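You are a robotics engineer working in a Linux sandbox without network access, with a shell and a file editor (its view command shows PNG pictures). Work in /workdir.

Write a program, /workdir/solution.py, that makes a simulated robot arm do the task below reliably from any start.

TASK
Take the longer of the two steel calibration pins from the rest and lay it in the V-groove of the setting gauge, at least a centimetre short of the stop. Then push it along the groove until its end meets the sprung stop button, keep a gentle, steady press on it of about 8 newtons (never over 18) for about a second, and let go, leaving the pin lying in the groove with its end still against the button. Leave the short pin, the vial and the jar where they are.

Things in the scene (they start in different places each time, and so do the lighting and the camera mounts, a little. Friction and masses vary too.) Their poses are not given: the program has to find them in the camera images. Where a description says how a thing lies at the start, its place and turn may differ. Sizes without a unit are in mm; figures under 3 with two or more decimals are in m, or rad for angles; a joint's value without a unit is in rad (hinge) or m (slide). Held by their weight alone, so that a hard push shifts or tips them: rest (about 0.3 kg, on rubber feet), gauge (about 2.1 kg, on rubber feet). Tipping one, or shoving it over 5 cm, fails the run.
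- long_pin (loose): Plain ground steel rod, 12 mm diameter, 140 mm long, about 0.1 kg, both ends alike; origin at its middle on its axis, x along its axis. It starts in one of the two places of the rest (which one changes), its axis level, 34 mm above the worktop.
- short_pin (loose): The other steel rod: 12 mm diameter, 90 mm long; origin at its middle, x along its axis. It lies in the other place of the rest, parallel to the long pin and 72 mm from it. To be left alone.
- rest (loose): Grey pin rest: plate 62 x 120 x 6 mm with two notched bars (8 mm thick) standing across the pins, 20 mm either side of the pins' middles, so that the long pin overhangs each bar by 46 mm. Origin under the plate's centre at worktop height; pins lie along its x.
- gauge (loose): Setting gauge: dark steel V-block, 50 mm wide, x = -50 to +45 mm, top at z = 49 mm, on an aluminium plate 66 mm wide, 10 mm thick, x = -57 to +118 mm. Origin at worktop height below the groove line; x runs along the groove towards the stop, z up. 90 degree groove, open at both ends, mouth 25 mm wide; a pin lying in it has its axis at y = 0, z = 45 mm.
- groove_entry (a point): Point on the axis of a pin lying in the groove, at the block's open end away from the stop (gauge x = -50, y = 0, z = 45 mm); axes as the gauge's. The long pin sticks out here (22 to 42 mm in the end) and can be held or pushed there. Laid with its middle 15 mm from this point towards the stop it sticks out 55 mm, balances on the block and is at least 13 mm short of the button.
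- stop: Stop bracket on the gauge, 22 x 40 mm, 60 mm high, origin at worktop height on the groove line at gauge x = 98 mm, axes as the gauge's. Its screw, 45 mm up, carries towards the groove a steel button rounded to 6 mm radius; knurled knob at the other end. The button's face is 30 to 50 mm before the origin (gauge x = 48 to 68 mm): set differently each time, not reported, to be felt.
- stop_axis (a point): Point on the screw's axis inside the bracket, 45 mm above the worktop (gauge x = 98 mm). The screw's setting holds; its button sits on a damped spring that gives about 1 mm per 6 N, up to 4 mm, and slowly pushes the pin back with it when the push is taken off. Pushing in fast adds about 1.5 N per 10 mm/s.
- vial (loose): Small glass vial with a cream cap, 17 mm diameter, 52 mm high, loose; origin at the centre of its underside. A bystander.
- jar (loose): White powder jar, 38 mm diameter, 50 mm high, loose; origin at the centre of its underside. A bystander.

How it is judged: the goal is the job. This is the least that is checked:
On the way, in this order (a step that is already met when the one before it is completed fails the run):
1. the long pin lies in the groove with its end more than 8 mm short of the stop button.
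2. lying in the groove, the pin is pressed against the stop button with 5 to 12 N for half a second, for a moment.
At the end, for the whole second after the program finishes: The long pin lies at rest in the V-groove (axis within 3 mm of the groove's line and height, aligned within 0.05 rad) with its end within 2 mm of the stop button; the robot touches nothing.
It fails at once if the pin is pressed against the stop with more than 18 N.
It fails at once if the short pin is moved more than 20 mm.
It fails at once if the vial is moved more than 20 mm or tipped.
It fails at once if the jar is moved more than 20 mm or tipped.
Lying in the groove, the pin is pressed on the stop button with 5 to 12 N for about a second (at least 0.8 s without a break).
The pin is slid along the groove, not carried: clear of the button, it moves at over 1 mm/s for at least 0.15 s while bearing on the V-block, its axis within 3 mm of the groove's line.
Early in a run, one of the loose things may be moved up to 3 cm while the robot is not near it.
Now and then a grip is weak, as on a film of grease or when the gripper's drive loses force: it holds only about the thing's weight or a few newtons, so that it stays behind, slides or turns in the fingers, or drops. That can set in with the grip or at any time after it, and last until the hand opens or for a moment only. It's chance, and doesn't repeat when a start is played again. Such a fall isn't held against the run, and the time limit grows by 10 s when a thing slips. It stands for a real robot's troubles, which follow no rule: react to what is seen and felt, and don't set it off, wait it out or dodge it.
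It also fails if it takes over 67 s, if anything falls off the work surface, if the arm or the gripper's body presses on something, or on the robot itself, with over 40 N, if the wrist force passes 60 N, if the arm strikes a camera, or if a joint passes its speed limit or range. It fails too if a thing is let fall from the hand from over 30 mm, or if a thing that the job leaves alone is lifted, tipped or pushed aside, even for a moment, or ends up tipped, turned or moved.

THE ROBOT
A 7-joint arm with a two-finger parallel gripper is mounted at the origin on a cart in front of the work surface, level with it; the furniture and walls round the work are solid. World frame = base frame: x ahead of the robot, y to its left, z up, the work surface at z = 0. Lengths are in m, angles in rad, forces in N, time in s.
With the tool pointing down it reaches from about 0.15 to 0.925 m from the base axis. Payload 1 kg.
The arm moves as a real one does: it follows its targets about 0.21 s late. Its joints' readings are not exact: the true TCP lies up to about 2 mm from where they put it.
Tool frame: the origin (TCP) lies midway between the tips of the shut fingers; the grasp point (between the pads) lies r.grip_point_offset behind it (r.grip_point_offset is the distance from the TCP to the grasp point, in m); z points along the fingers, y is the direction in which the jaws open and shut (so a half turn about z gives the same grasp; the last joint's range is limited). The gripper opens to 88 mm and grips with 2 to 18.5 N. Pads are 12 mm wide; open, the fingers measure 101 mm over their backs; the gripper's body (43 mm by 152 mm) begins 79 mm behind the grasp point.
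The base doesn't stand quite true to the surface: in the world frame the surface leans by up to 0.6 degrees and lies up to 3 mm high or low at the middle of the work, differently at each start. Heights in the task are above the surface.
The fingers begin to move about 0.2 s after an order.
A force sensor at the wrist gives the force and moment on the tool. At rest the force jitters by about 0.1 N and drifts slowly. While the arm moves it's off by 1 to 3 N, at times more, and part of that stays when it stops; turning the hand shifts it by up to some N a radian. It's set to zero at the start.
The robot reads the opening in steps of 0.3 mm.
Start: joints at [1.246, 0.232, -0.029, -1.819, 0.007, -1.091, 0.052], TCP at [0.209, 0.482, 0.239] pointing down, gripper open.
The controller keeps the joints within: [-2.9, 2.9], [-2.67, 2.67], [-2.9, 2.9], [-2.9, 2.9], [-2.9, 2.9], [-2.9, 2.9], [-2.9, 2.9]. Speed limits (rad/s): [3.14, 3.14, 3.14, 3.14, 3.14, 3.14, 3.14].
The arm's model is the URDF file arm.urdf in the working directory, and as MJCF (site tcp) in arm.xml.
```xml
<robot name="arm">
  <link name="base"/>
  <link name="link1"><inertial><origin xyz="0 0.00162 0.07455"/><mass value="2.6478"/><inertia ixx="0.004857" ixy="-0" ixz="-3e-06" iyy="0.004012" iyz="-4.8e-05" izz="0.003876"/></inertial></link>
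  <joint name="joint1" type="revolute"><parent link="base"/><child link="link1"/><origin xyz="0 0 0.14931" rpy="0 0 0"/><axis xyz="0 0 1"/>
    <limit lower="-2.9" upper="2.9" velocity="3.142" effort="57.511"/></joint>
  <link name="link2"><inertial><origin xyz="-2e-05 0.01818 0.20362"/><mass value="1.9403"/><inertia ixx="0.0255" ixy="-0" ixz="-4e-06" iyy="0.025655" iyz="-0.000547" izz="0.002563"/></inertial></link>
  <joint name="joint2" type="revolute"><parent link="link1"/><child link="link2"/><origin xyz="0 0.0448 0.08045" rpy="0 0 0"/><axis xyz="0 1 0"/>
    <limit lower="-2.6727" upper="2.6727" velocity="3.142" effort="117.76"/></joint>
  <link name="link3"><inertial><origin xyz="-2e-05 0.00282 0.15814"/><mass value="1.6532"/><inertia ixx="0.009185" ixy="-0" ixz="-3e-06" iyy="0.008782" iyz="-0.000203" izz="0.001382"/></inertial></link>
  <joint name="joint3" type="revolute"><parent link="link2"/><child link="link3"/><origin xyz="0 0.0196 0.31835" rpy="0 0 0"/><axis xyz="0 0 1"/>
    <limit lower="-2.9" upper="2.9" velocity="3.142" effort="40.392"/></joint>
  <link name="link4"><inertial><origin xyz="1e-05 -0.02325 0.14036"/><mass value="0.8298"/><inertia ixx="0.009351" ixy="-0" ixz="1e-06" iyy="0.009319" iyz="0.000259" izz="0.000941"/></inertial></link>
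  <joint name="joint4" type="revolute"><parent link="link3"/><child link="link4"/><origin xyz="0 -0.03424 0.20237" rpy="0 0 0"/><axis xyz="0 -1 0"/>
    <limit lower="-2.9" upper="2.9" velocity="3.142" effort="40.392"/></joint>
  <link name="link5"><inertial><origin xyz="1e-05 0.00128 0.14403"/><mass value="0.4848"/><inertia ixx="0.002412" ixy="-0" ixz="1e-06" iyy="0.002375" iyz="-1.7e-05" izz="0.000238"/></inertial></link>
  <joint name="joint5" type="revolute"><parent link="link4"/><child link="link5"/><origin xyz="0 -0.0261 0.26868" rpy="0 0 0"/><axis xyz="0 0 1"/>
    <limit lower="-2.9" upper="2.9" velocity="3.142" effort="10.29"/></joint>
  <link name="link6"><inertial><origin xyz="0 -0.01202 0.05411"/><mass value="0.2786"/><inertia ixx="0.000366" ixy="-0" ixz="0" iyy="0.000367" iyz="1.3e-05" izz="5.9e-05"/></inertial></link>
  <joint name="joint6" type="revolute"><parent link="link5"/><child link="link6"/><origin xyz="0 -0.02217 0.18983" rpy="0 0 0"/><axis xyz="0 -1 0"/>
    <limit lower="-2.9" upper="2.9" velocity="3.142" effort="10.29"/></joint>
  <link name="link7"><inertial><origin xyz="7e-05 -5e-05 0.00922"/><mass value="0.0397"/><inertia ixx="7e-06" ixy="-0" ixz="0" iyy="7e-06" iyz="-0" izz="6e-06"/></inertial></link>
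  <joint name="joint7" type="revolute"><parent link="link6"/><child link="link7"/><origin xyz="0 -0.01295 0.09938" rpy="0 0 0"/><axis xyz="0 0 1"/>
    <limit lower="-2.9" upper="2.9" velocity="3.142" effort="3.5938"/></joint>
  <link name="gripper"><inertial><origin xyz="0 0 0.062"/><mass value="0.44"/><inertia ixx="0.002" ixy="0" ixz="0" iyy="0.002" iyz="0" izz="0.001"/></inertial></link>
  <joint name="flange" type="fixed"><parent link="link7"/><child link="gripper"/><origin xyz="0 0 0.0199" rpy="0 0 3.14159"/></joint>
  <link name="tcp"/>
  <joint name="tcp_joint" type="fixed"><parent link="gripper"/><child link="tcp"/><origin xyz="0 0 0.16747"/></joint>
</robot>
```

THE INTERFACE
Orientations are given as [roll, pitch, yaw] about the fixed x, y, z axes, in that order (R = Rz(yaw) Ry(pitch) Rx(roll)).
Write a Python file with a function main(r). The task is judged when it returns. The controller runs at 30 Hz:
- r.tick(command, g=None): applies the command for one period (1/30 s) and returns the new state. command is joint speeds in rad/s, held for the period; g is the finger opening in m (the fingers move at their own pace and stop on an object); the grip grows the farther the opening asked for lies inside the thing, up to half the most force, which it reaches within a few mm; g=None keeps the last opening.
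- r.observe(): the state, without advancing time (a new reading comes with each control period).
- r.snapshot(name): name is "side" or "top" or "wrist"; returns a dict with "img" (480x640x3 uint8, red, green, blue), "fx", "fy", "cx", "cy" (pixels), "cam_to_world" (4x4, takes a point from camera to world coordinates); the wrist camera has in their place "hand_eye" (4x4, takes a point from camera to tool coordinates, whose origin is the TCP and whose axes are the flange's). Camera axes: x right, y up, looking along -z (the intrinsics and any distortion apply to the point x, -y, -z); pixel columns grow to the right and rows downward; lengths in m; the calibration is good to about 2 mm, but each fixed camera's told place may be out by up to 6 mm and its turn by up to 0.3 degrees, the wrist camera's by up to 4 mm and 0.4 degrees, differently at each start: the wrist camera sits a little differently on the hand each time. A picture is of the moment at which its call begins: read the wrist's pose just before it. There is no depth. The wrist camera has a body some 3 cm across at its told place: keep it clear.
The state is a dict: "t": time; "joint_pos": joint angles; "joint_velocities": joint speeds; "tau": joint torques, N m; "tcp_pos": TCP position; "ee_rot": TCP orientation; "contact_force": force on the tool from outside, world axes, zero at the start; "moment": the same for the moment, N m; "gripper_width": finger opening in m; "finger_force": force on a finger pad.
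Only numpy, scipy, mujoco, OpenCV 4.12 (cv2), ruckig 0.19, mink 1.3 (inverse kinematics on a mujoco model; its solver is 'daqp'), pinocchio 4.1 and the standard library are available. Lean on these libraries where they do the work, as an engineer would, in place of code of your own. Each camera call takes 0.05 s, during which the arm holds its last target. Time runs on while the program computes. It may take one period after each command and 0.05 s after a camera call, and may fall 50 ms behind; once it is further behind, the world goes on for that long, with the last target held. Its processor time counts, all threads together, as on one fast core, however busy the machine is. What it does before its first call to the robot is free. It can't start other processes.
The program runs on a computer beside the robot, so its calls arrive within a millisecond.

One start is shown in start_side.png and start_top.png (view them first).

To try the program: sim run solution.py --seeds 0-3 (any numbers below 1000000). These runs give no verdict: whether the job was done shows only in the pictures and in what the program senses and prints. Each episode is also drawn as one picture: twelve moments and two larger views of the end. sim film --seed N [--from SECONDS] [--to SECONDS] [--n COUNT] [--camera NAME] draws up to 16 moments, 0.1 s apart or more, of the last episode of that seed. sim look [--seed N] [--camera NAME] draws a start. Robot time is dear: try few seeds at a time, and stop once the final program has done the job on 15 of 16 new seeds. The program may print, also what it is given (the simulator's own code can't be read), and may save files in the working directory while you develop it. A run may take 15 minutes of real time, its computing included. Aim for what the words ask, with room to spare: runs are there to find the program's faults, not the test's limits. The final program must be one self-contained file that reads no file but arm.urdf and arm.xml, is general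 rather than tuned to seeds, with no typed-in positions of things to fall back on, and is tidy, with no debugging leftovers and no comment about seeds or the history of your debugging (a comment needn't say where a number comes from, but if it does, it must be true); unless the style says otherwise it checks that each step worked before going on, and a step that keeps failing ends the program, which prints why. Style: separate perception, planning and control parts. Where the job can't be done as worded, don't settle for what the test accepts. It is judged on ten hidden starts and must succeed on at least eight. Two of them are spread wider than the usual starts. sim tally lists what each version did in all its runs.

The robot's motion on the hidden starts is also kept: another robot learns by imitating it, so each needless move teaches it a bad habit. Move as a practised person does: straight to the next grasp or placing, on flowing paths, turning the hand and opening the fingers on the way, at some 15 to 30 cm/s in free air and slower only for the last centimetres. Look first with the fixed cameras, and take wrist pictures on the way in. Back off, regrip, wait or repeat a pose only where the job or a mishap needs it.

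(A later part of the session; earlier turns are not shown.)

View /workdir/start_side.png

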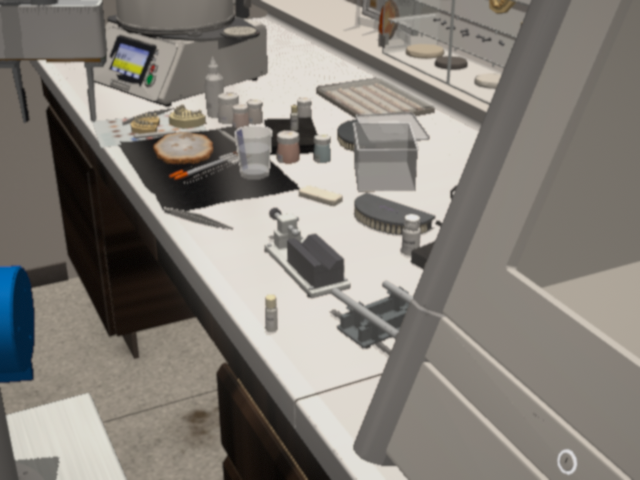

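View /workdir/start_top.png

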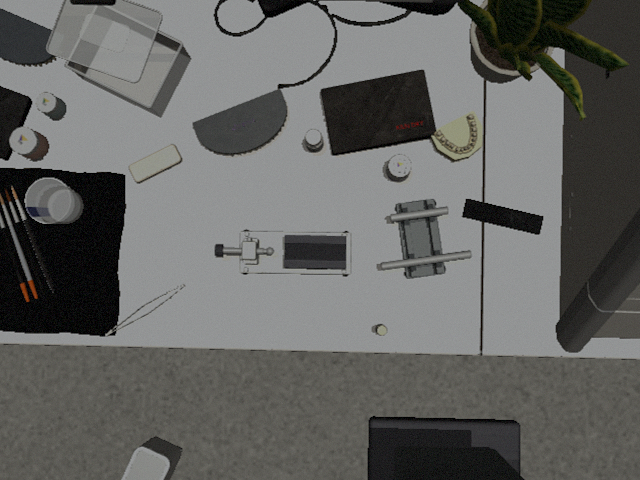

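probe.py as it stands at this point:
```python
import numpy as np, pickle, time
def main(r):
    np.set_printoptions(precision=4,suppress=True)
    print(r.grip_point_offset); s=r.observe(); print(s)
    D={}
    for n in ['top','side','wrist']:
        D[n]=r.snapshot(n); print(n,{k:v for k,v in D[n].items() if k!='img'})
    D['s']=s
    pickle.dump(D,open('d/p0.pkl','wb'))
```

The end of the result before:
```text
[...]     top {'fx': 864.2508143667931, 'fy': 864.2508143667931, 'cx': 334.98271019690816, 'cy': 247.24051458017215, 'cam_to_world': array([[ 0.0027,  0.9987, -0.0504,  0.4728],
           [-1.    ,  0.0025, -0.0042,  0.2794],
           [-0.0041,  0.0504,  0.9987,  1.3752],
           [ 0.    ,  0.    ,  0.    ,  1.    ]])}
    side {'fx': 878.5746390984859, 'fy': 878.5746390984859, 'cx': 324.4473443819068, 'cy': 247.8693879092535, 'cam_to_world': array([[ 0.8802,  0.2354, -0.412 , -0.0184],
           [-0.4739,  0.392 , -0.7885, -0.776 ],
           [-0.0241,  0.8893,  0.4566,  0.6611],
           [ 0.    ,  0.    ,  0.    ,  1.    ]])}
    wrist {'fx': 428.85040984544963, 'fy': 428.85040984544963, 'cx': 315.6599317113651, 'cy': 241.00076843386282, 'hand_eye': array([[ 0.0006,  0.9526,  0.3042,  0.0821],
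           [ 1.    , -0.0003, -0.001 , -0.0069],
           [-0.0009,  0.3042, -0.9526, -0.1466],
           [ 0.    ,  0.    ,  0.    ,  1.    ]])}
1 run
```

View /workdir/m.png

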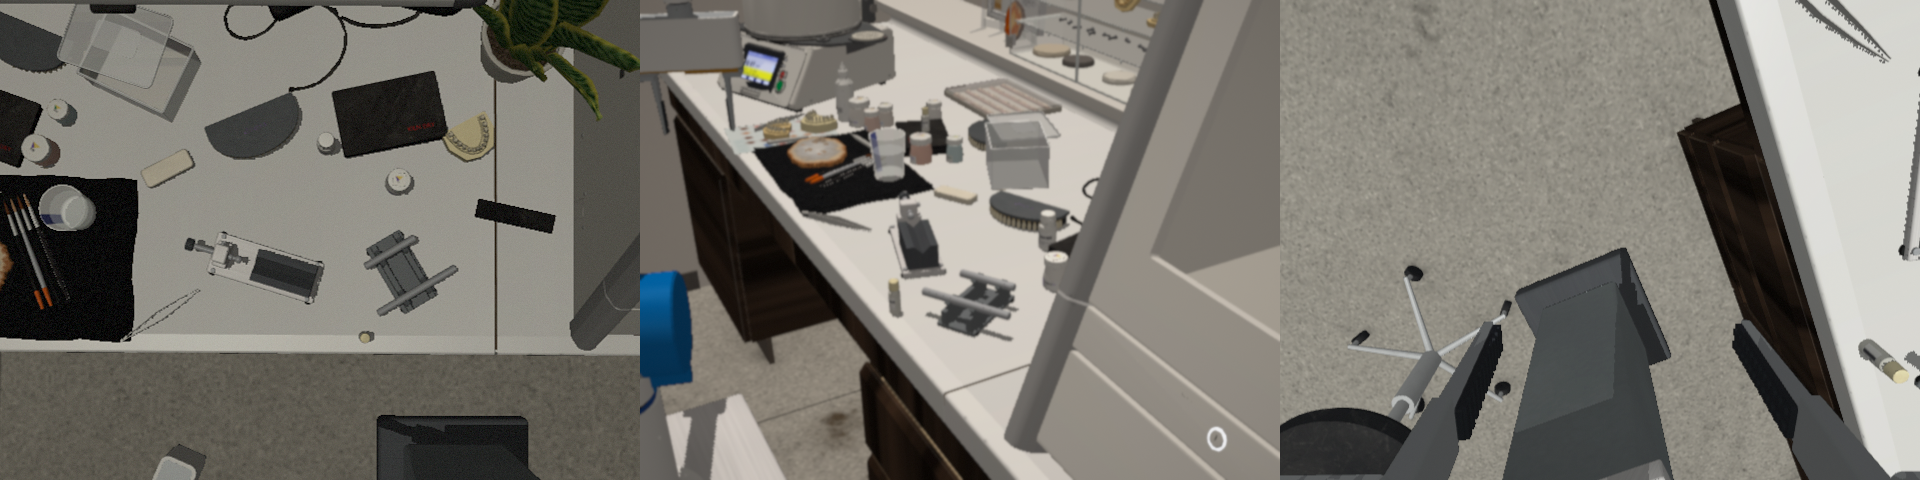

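```bash
cd /workdir; python3 -c "
import cv2,numpy as np
o=[]
for i,(x,y) in zip(range(1,7),[(170,200),(160,190),(170,190),(190,160),(190,170),(190,160)]):
    I=cv2.imread(f'pics/look_{i}.png')[y:y+150,x:x+330]
    o.append(cv2.convertScaleAbs(cv2.resize(I,None,fx=3,fy=3,interpolation=cv2.INTER_CUBIC),alpha=1.5))
cv2.imwrite('m.png',np.vstack([np.hstack(o[i:i+2]) for i in (0,2,4)]))"
```

View /workdir/m.png

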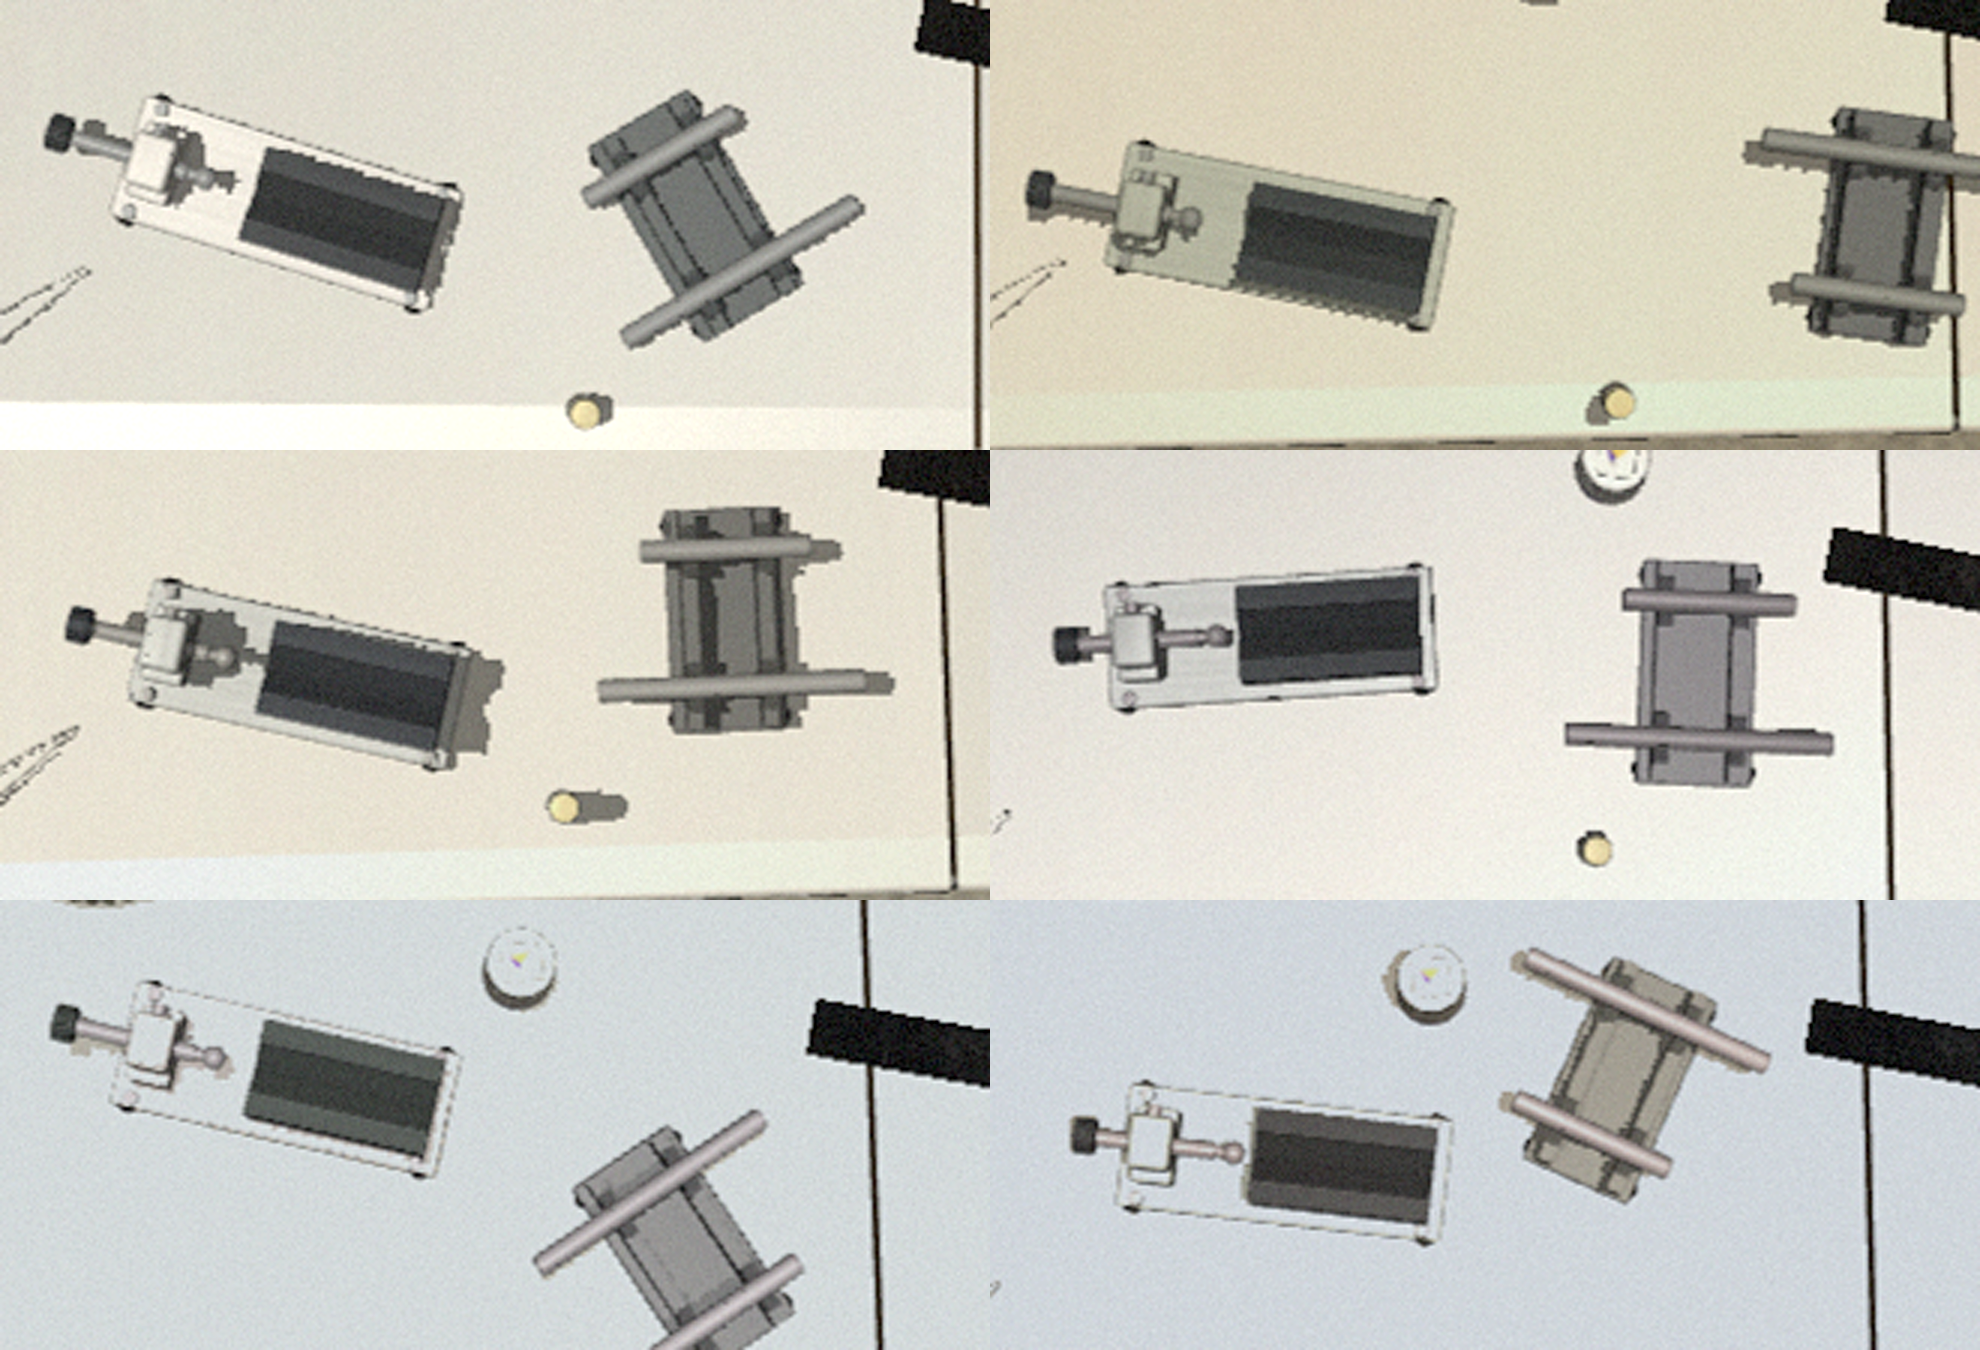

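```bash
cd /workdir; cat > core.py <<'E'
import numpy as np, cv2, mujoco, mink, ruckig, time, pickle
from scipy.spatial.transform import Rotation
cv2.setNumThreads(1)
DT=1/30
def rz(a):
    c,s=np.cos(a),np.sin(a); return np.array([[c,-s,0],[s,c,0],[0,0,1.]])
def wrap(a): return (a+np.pi)%(2*np.pi)-np.pi
class View:
    def __init__(s,shot,tool=None):
        s.img=shot['img']; s.gray=cv2.cvtColor(s.img,cv2.COLOR_RGB2GRAY).astype(np.float32)
        T=shot['cam_to_world'] if tool is None else tool@shot['hand_eye']
        s.R=T[:3,:3]*[1,-1,-1]; s.c=T[:3,3]
        s.K=np.array([[shot['fx'],0,shot['cx']],[0,shot['fy'],shot['cy']],[0,0,1]])
    def project(s,p):
        q=(p-s.c)@s.R@s.K.T; return q[...,:2]/q[...,2:]
    def plan(s,lo,hi,z,res):
        H=s.K@s.R.T@np.array([[res,0,lo[0]-s.c[0]],[0,res,lo[1]-s.c[1]],[0,0,z-s.c[2]]])
        n=((np.array(hi)-lo)/res).astype(int)
        return cv2.warpPerspective(s.gray,H,tuple(n),flags=cv2.INTER_LINEAR|cv2.WARP_INVERSE_MAP,borderMode=cv2.BORDER_REPLICATE)
G=[(-.05,.045,-.025,.025,.25),(.087,.16,-.005,.005,.6),(.135,.155,-.009,.009,.4)]
RS=[(-.031,.031,-.06,.06,.5),(-.07,.07,.03,.042,.6),(-.045,.045,-.042,-.03,.6)]
def tmpl(rects,yaw,res,half,c0):
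    n=int(half/res); g=(np.arange(-n,n+1))*res; X,Y=np.meshgrid(g,g)
    x=X*np.cos(yaw)+Y*np.sin(yaw)+c0; y=-X*np.sin(yaw)+Y*np.cos(yaw)
    T=np.ones_like(x,np.float32)
    for a,b,c,d,v in rects: T[(x>a)&(x<b)&(y>c)&(y<d)]=v
    return cv2.GaussianBlur(T,(0,0),.7)
def find(v,rects,z,half,c0):
    lo=np.array([.25,-.15]);res=.003
    P=v.plan(lo,[.8,.65],z,res); best=(-1,)
    for yaw in np.radians(np.arange(0,360,5)):
        T=tmpl(rects,yaw,res,half,c0); M=cv2.matchTemplate(P,T,cv2.TM_CCOEFF_NORMED)
        _,m,_,l=cv2.minMaxLoc(M)
        if m>best[0]: best=(m,lo+(np.array(l)+T.shape[0]//2)*res-c0*rz(yaw)[:2,0],wrap(yaw))
    return best
class Arm:
    def __init__(s,r):
        s.m=mujoco.MjModel.from_xml_path('arm.xml'); s.cfg=mink.Configuration(s.m)
        s.task=mink.FrameTask('tcp','site',1.,.3); s.post=mink.PostureTask(s.m,1e-3)
        s.r=r; s.s=r.observe(); s.cfg.update(s.s['joint_pos']); s.post.set_target(s.s['joint_pos'])
        s.otg=ruckig.Ruckig(4,DT); s.i=ruckig.InputParameter(4); s.o=ruckig.OutputParameter(4)
        s.i.current_position=[*s.s['tcp_pos'],s.s['ee_rot'][2]]; s.log=[]; s.g=None; s.tag=''
    def step(s):
        res=s.otg.update(s.i,s.o); s.o.pass_to_input(s.i); p=np.array(s.o.new_position)
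        s.task.set_target(mink.SE3.from_rotation_and_translation(mink.SO3.from_matrix(rz(p[3])@np.diag([1.,-1,-1])),p[:3]))
        q0=s.cfg.q.copy()
        for _ in range(2): s.cfg.integrate_inplace(mink.solve_ik(s.cfg,[s.task,s.post],DT,'daqp',1e-6),DT)
        s.s=s.r.tick((s.cfg.q-q0)/DT,s.g); s.log.append(dict(s.s,cmd=p,q=s.cfg.q.copy(),tag=s.tag))
        return res==ruckig.Result.Finished
    def move(s,p,yaw,v=.25,wait=0):
        s.i.target_position=[*p,yaw]; s.i.max_velocity=[v,v,v,1.5]; s.i.max_acceleration=[.8]*3+[4]; s.i.max_jerk=[6]*3+[30]
        while not s.step(): pass
        for _ in range(int(wait*30)): s.step()
    def tool(s):
        o=s.r.observe(); T=np.eye(4); T[:3,:3]=Rotation.from_euler('xyz',o['ee_rot']).as_matrix(); T[:3,3]=o['tcp_pos']; return T
E
cat > t.py <<'E'
from core import *
D=pickle.load(open('d/p0.pkl','rb'))
for i in range(1,7):
    v=View(dict(D['top'],img=cv2.imread(f'pics/look_{i}.png')[...,::-1].copy()))
    t=time.time();print(find(v,G,.045,.1,.04),find(v,RS,.02,.08,0),time.time()-t)
E
python3 t.py
cat core.py > probe.py; cat >> probe.py <<'E'
def main(r):
    a=Arm(r); S=[]
    def snap(tag,n='wrist'):
        T=a.tool(); sh=r.snapshot(n); S.append(dict(sh,tool=T,tag=tag,w=a.s['gripper_width'],t=a.s['t'])); return sh
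    snap('start'); v=View(snap('top','top'))
    _,gp,gy=find(v,G,.045,.1,.04); _,rp,ry=find(v,RS,.02,.08,0)
    pin=np.array([*rp,.034])+rz(ry)@[0,.036,0]; py=ry if np.cos(ry-gy)>0 else wrap(ry+np.pi)
    print(gp,gy,pin,py)
    u=rz(py)[:,0]; gp=np.array([*gp,0]); gu=rz(gy)[:,0]; Z=np.array([0,0,1.])
    a.move(gp-.07*gu+.16*Z,gy,wait=.5); snap('g160')
    a.move(gp-.07*gu+.09*Z,gy,wait=.5); snap('g90')
    a.g=.04
    a.move(pin-.036*u+.09*Z,py,wait=.5); snap('p90'); snap('side','side'); snap('top2','top')
    a.move(pin-.036*u+.03*Z,py,wait=.5); snap('p30')
    a.g=0;a.move(pin-.036*u+.03*Z,py,wait=1.2); snap('shut')
    pickle.dump((S,a.log),open('d/p_%d.pkl'%(abs(gp[0])*1e4),'wb'))
E
sim run probe.py --seeds 0-1; ls d
```

```text
(0.8867441415786743, array([0.50064724, 0.36336297]), np.float64(1.3089969389957474)) (0.9403364658355713, array([0.502, 0.18 ]), np.float64(2.094395102393195)) 0.11953091621398926
(0.883135199546814, array([0.50105407, 0.38060769]), np.float64(1.3962634015954638)) (0.8526627421379089, array([0.514, 0.096]), np.float64(-1.658062789394613)) 0.11664605140686035
(0.8636068105697632, array([0.50894593, 0.35139231]), np.float64(-1.7453292519943293)) (0.8975184559822083, array([0.544, 0.162]), np.float64(1.658062789394613)) 0.11648058891296387
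(0.9119177460670471, array([0.58251377, 0.33384779]), np.float64(-1.4835298641951802)) (0.8246816992759705, array([0.562, 0.144]), np.float64(1.5707963267948966)) 0.11641073226928711
(0.8936818242073059, array([0.56035276, 0.32963703]), np.float64(-1.8325957145940457)) (0.8824815154075623, array([0.478, 0.156]), np.float64(-0.9599310885968819)) 0.11775732040405273
(0.8960908055305481, array([0.53751377, 0.32915221]), np.float64(1.4835298641951802)) (0.831537127494812, array([0.586, 0.183]), np.float64(-2.0071286397934784)) 0.11560750007629395
seed 0: ran (9.22 s, 0.07 s of it while the program computed)
  peaks (forces smoothed over 0.04 s; joint_speed as a share of its limit): {'wrist_N': 0.46, 'joint_speed': 0.48}
  printed:
    [0.50064724 0.36336297] 1.3089969389957474 [0.47082309 0.162      0.034     ] 2.094395102393195
seed 1: ran (9.48 s, 0.07 s of it while the program computed)
  peaks (forces smoothed over 0.04 s; joint_speed as a share of its limit): {'wrist_N': 0.46, 'joint_speed': 0.26}
  printed:
    [0.47105407 0.36260769] 1.3962634015954638 [0.51045308 0.07174867 0.034     ] 1.3962634015954638
seed 0 drawn, picture: /workdir/pics/film_3_0.png
seed 1 drawn, picture: /workdir/pics/film_3_1.png
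2 run
p0.pkl
p_4710.pkl
p_5006.pkl
```

```bash
cd /workdir; python3 -c "
import pickle,cv2,numpy as np
for k,f in enumerate(['5006','4710']):
  S,L=pickle.load(open(f'd/p_{f}.pkl','rb'))
  I=[s['img'][...,::-1] for s in S if s['tag'] in ('g160','g90','p90','p30','shut','top2')]
  print(S[0]['hand_eye'],S[0]['fx'],S[0]['cx'],S[0]['cy'],S[1]['cam_to_world'],S[1]['fx'])
  cv2.imwrite(f'm{k}.png',np.vstack([np.hstack(I[:3]),np.hstack(I[3:])]))
np.set_printoptions(precision=2,suppress=True,linewidth=200)
for l in L[::5]: print('%.2f'%l['t'],l['cmd'][:3]*1e3,(l['tcp_pos']-l['cmd'][:3])*1e3,l['contact_force'],l['moment']*100,'%.1f'%(l['gripper_width']*1e3),l['finger_force'])
"; python3 -c "import matplotlib"
```

View /workdir/m0.png

View /workdir/m1.png

```text
[[ 6.17650169e-04  9.52598914e-01  3.04228414e-01  8.21473030e-02]
 [ 9.99999435e-01 -3.25280542e-04 -1.01170014e-03 -6.93599345e-03]
 [-8.64784869e-04  3.04228867e-01 -9.52598577e-01 -1.46556966e-01]
 [ 0.00000000e+00  0.00000000e+00  0.00000000e+00  1.00000000e+00]] 428.85040984544963 315.6599317113651 241.00076843386282 [[ 0.00269057  0.9987271  -0.05036801  0.47276383]
 [-0.99998799  0.00248077 -0.00422744  0.27937475]
 [-0.00409711  0.05037877  0.99872178  1.37518684]
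 [ 0.          0.          0.          1.        ]] 864.2508143667931
[[ 6.17650169e-04  9.52598914e-01  3.04228414e-01  8.21477315e-02]
 [ 9.99999435e-01 -3.25280542e-04 -1.01170014e-03 -6.93967281e-03]
 [-8.64784869e-04  3.04228867e-01 -9.52598577e-01 -1.46557804e-01]
 [ 0.00000000e+00  0.00000000e+00  0.00000000e+00  1.00000000e+00]] 428.85040984544963 315.6599317113651 241.00076843386282 [[-0.01926098  0.999658   -0.0176891   0.48362976]
 [-0.99979165 -0.01913793  0.00709944  0.27708744]
 [ 0.00675848  0.01782216  0.99981833  1.36822525]
 [ 0.          0.          0.          1.        ]] 864.2508143667931
0.20 [208.6  481.67 238.43] [-0.03  0.05  0.06] [-0.04 -0.04 -0.09] [-0.19 -0.09 -0.14] 88.2 0.0
0.37 [216.27 474.   232.32] [-7.44  8.01  6.21] [-0.14  0.01 -0.04] [-0.12  1.13 -0.17] 88.2 0.0
0.53 [245.   448.69 221.79] [-28.88  26.67  11.75] [-1.    1.1   0.46] [ 1.83  2.43 -0.4 ] 88.2 0.0
0.70 [286.17 420.21 211.26] [-45.16  34.41  13.12] [ 0.17  0.3  -0.9 ] [0.53 1.14 0.33] 88.2 0.0
0.87 [327.84 391.72 200.73] [-49.49  36.57  14.8 ] [-0.04  0.45 -0.52] [-0.07  0.49 -0.57] 88.2 0.0
1.03 [369.5  363.23 190.2 ] [-50.37  37.2   14.93] [-0.3  -0.21  0.85] [ 0.31 -0.   -0.38] 88.2 0.0
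1.20 [411.14 334.75 179.66] [-51.41  36.34  13.98] [ 0.29  0.38 -0.47] [ 0.28  0.32 -0.44] 88.2 0.0
1.37 [445.27 307.26 169.13] [-44.39  35.42  13.99] [1.08 0.95 0.75] [ 0.91 -1.73 -0.12] 88.2 0.0
1.53 [458.38 294.19 160.52] [-22.46  19.94  12.16] [0.47 0.69 0.19] [-1.26 -2.37 -0.03] 88.2 0.0
1.70 [458.9  293.67 160.  ] [-6.11  4.15  4.36] [ 0.41  0.11 -0.27] [-1.9  -1.88  0.09] 88.2 0.0
1.87 [458.9  293.67 160.  ] [-1.54  0.86  1.48] [0.39 0.75 0.49] [ 0.26 -0.87  0.37] 88.2 0.0
2.03 [458.9  293.67 160.  ] [-0.53  0.55  0.6 ] [0.7  0.75 0.12] [ 0.93 -0.28 -0.13] 88.2 0.0
2.25 [458.9  293.67 159.7 ] [-0.13  0.28  0.49] [ 0.64  0.62 -0.06] [ 0.67 -0.51 -0.91] 88.2 0.0
2.42 [458.9  293.67 148.3 ] [ 0.58  0.48 11.18] [0.52 0.49 0.27] [ 0.17  0.03 -0.05] 88.2 0.0
2.58 [458.9  293.67 119.33] [ 1.45  0.96 29.83] [0.78 1.12 0.3 ] [ 0.71 -0.53 -0.61] 88.2 0.0
2.75 [458.9  293.67  95.12] [ 0.59  0.34 29.14] [0.64 0.42 0.77] [ 0.84 -0.38 -0.6 ] 88.2 0.0
2.92 [458.9  293.67  90.  ] [-0.04 -0.14 11.64] [ 0.35  0.39 -0.3 ] [ 0.15  0.26 -0.34] 88.2 0.0
3.08 [458.9  293.67  90.  ] [ 0.15 -0.15  2.86] [ 0.6   0.56 -0.19] [-0.41  0.06 -0.38] 88.2 0.0
3.25 [458.9  293.67  90.  ] [0.38 0.08 1.05] [ 0.86  0.77 -0.11] [-0.15 -0.54 -1.31] 88.2 0.0
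3.42 [458.9  293.67  90.  ] [0.27 0.13 0.48] [0.74 0.79 0.16] [ 0.73 -0.51 -0.87] 88.2 0.0
3.63 [460.88 291.3   91.73] [-1.78  2.39 -1.53] [ 0.76  0.78 -0.02] [ 1.18 -0.79 -0.31] 88.2 0.0
3.80 [466.58 271.3   95.94] [-6.56 19.44 -5.61] [ 0.78  0.85 -0.18] [ 0.99  0.15 -0.26] 76.6 0.0
3.97 [472.28 232.73 100.15] [-6.56 41.21 -5.7 ] [ 0.29  1.19 -1.25] [ 1.79 -0.67 -0.61] 46.7 0.0
4.13 [477.98 191.07 104.36] [-6.3  48.75 -5.48] [0.8  1.09 0.12] [ 1.36 -0.13 -0.97] 40.2 0.0
4.30 [483.68 149.4  108.58] [-6.11 50.51 -5.41] [ 1.3   0.75 -0.14] [ 0.52 -0.23 -0.8 ] 40.0 0.0
4.47 [489.38 107.73 112.79] [-5.73 51.01 -5.38] [ 0.73  0.89 -0.17] [-0.37 -0.23  0.05] 40.0 0.0
4.63 [495.09  67.19 117.  ] [-5.72 50.   -5.38] [1.89 0.79 0.02] [ 0.49 -0.07 -0.3 ] 40.0 0.0
4.80 [500.79  41.61 121.21] [-6.8  35.69 -5.88] [0.6  0.42 0.34] [-1.7  -0.48 -0.28] 40.0 0.0
4.97 [504.2  36.3 124. ] [-5.77 13.32 -4.9 ] [ 0.42 -0.31  0.11] [-1.98 -0.6  -1.07] 40.0 0.0
5.13 [504.2  36.3 124. ] [-1.54  3.25 -1.47] [0.95 0.67 0.19] [-0.91 -0.82 -0.41] 40.0 0.0
5.30 [504.2  36.3 124. ] [-0.49  1.16 -0.48] [0.58 0.61 0.05] [ 0.27 -0.49 -0.55] 40.0 0.0
5.47 [504.2  36.3 124. ] [-0.16  0.57 -0.18] [0.48 0.72 0.08] [ 0.79 -0.87 -0.23] 40.0 0.0
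5.78 [504.2   36.3  121.63] [0.04 0.05 2.33] [ 0.58  0.68 -0.03] [ 0.04 -0.38  0.29] 40.0 0.0
5.95 [504.2   36.3  102.24] [ 1.86 -1.23 20.37] [0.27 0.66 0.18] [-0.5  -0.88 -0.33] 40.0 0.0
6.12 [504.2   36.3   75.31] [ 1.35 -0.68 30.13] [0.71 1.05 0.23] [ 0.43 -0.28 -0.75] 40.0 0.0
6.28 [504.2   36.3   64.26] [ 0.19 -0.51 17.44] [ 0.69  0.6  -0.23] [ 0.76 -0.76 -0.27] 40.0 0.0
6.45 [504.2  36.3  64. ] [-0.16 -0.47  4.54] [ 0.82  0.59 -0.31] [ 0.49 -0.85 -0.7 ] 40.0 0.0
6.62 [504.2  36.3  64. ] [ 0.3  -0.31  1.37] [ 0.64  0.68 -0.05] [ 0.01 -0.85 -0.44] 40.0 0.0
6.78 [504.2  36.3  64. ] [ 0.33 -0.08  0.59] [0.56 0.63 0.06] [ 0.82 -0.19 -0.15] 40.0 0.0
7.00 [504.2  36.3  64. ] [ 0.2  -0.    0.21] [0.71 0.71 0.1 ] [-0.15 -0.64 -0.75] 40.0 0.0
7.17 [504.2  36.3  64. ] [ 0.14 -0.03  0.09] [0.7  0.6  0.06] [ 0.88 -0.22 -0.03] 33.5 0.0
7.33 [504.2  36.3  64. ] [ 0.13 -0.05  0.06] [0.67 0.66 0.05] [ 0.19 -1.06 -0.46] 5.4 0.0
7.50 [504.2  36.3  64. ] [ 0.11 -0.06  0.04] [0.63 0.69 0.19] [ 0.14 -0.35 -0.66] 0.5 0.0
7.67 [504.2  36.3  64. ] [ 0.1  -0.07  0.03] [0.66 0.58 0.11] [-0.29 -0.58 -0.84] 0.5 0.0
7.83 [504.2  36.3  64. ] [ 0.11 -0.07  0.03] [0.65 0.58 0.09] [ 0.35 -0.62 -0.78] 0.5 0.0
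8.00 [504.2  36.3  64. ] [ 0.1  -0.06  0.03] [0.66 0.68 0.22] [ 0.91 -0.41 -0.37] 0.5 0.0
Traceback (most recent call last):
  File "<string>", line 1, in <module>
    import matplotlib
ModuleNotFoundError: No module named 'matplotlib'
```

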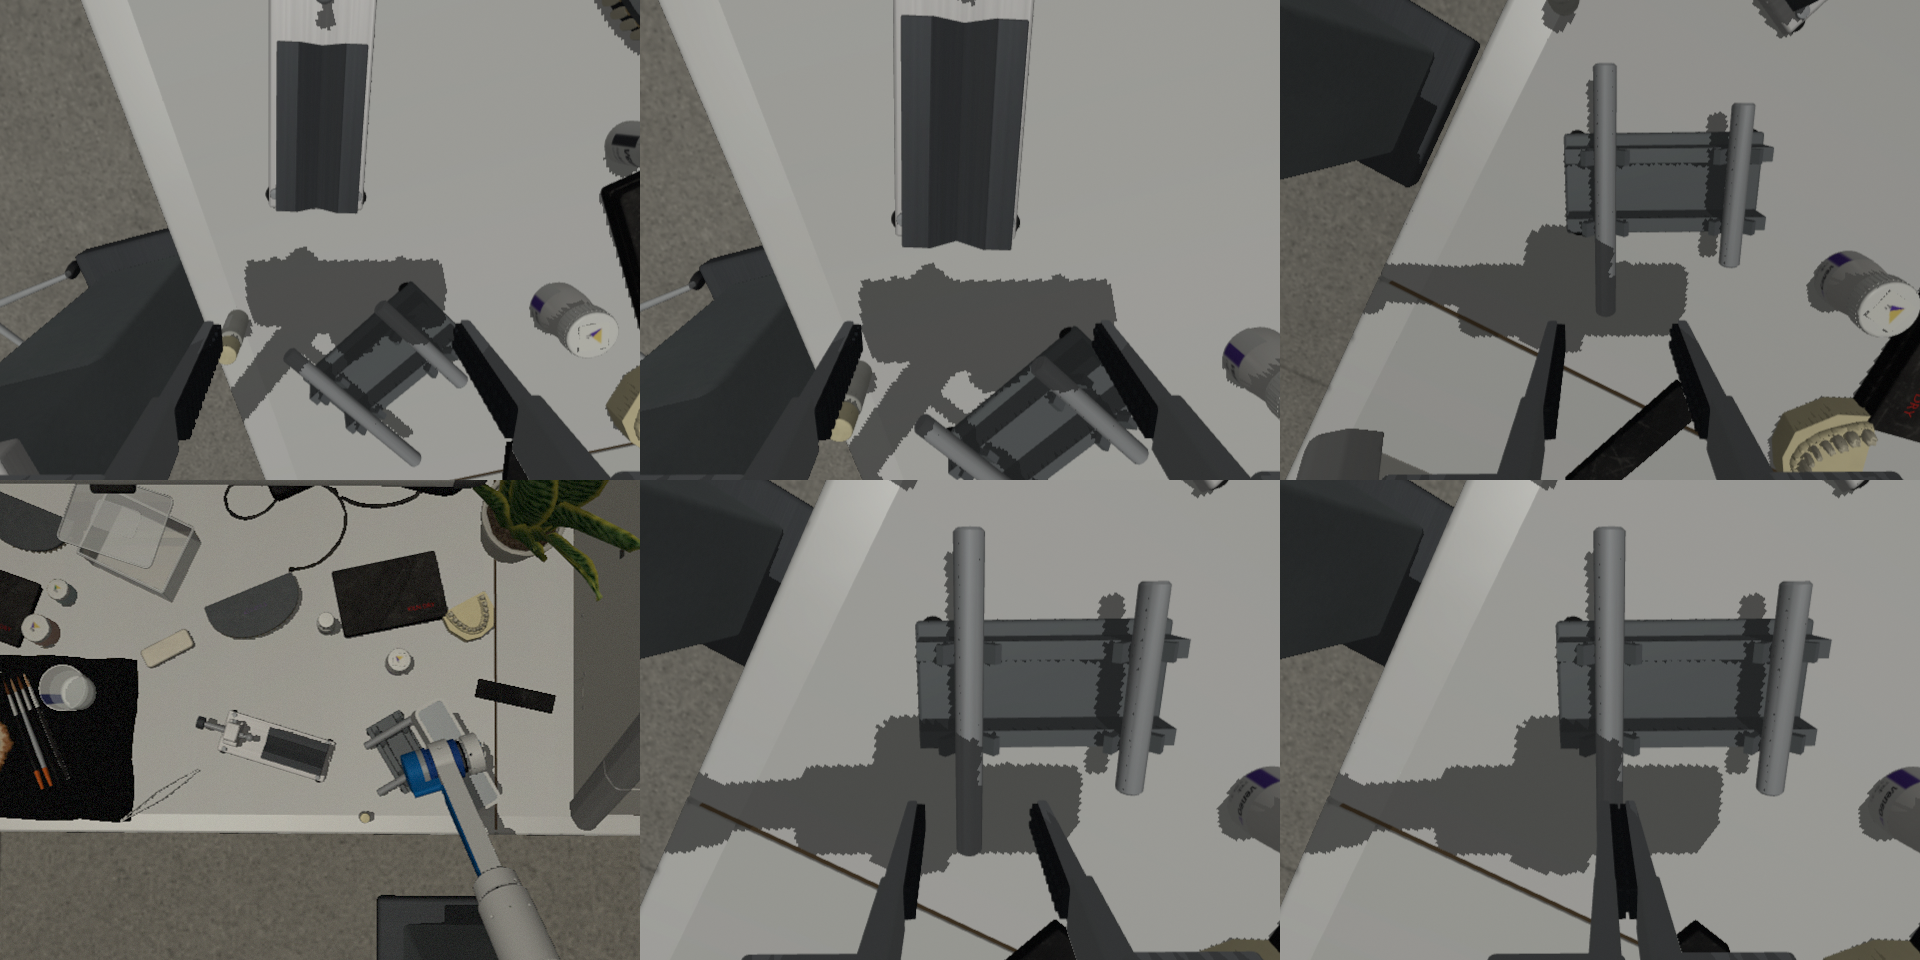

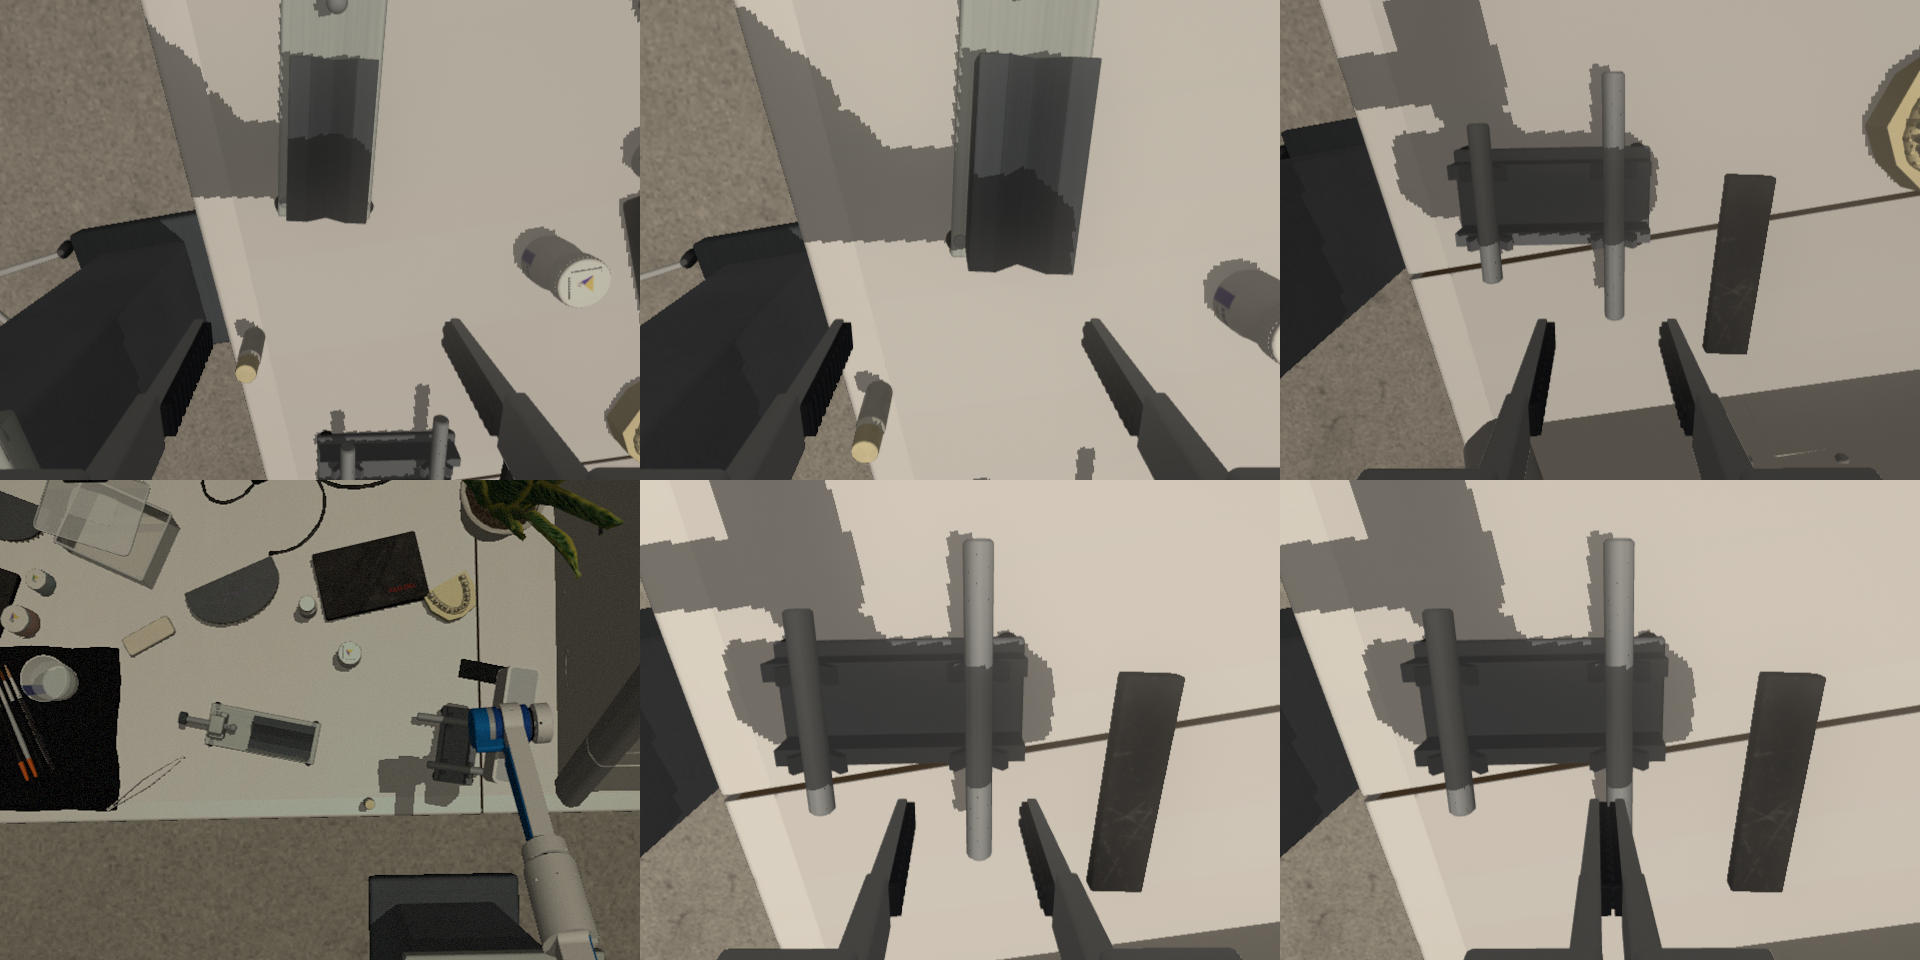

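```bash
cd /workdir; cat > t.py <<'E'
from core import *
rows=[]
for f in ['5006','4710']:
  S,L=pickle.load(open(f'd/p_{f}.pkl','rb'))
  for s in S:
    if s['tag'] in('p90',):
      v=View(s,np.eye(4)); k=6;x0,y0=200,305
      I=cv2.resize(cv2.convertScaleAbs(s['img'][y0:y0+140,x0:x0+280,::-1],alpha=2),None,fx=k,fy=k,interpolation=cv2.INTER_CUBIC)
      for sg in(-1,1):
        for x in(-.006,.006):
          for z in (0,-.01,-.02,-.03,-.04):
            p=(v.project(np.array([x,sg*s['w']/2,z]))-[x0,y0]+.5)*k
            cv2.circle(I,tuple(p.astype(int)),3,(0,0,255) if x>0 else (0,255,0),-1)
      rows.append(I)
cv2.imwrite('m.png',np.vstack(rows))
E
python3 t.py
```

View /workdir/m.png

View /workdir/pics/film_3_1.png

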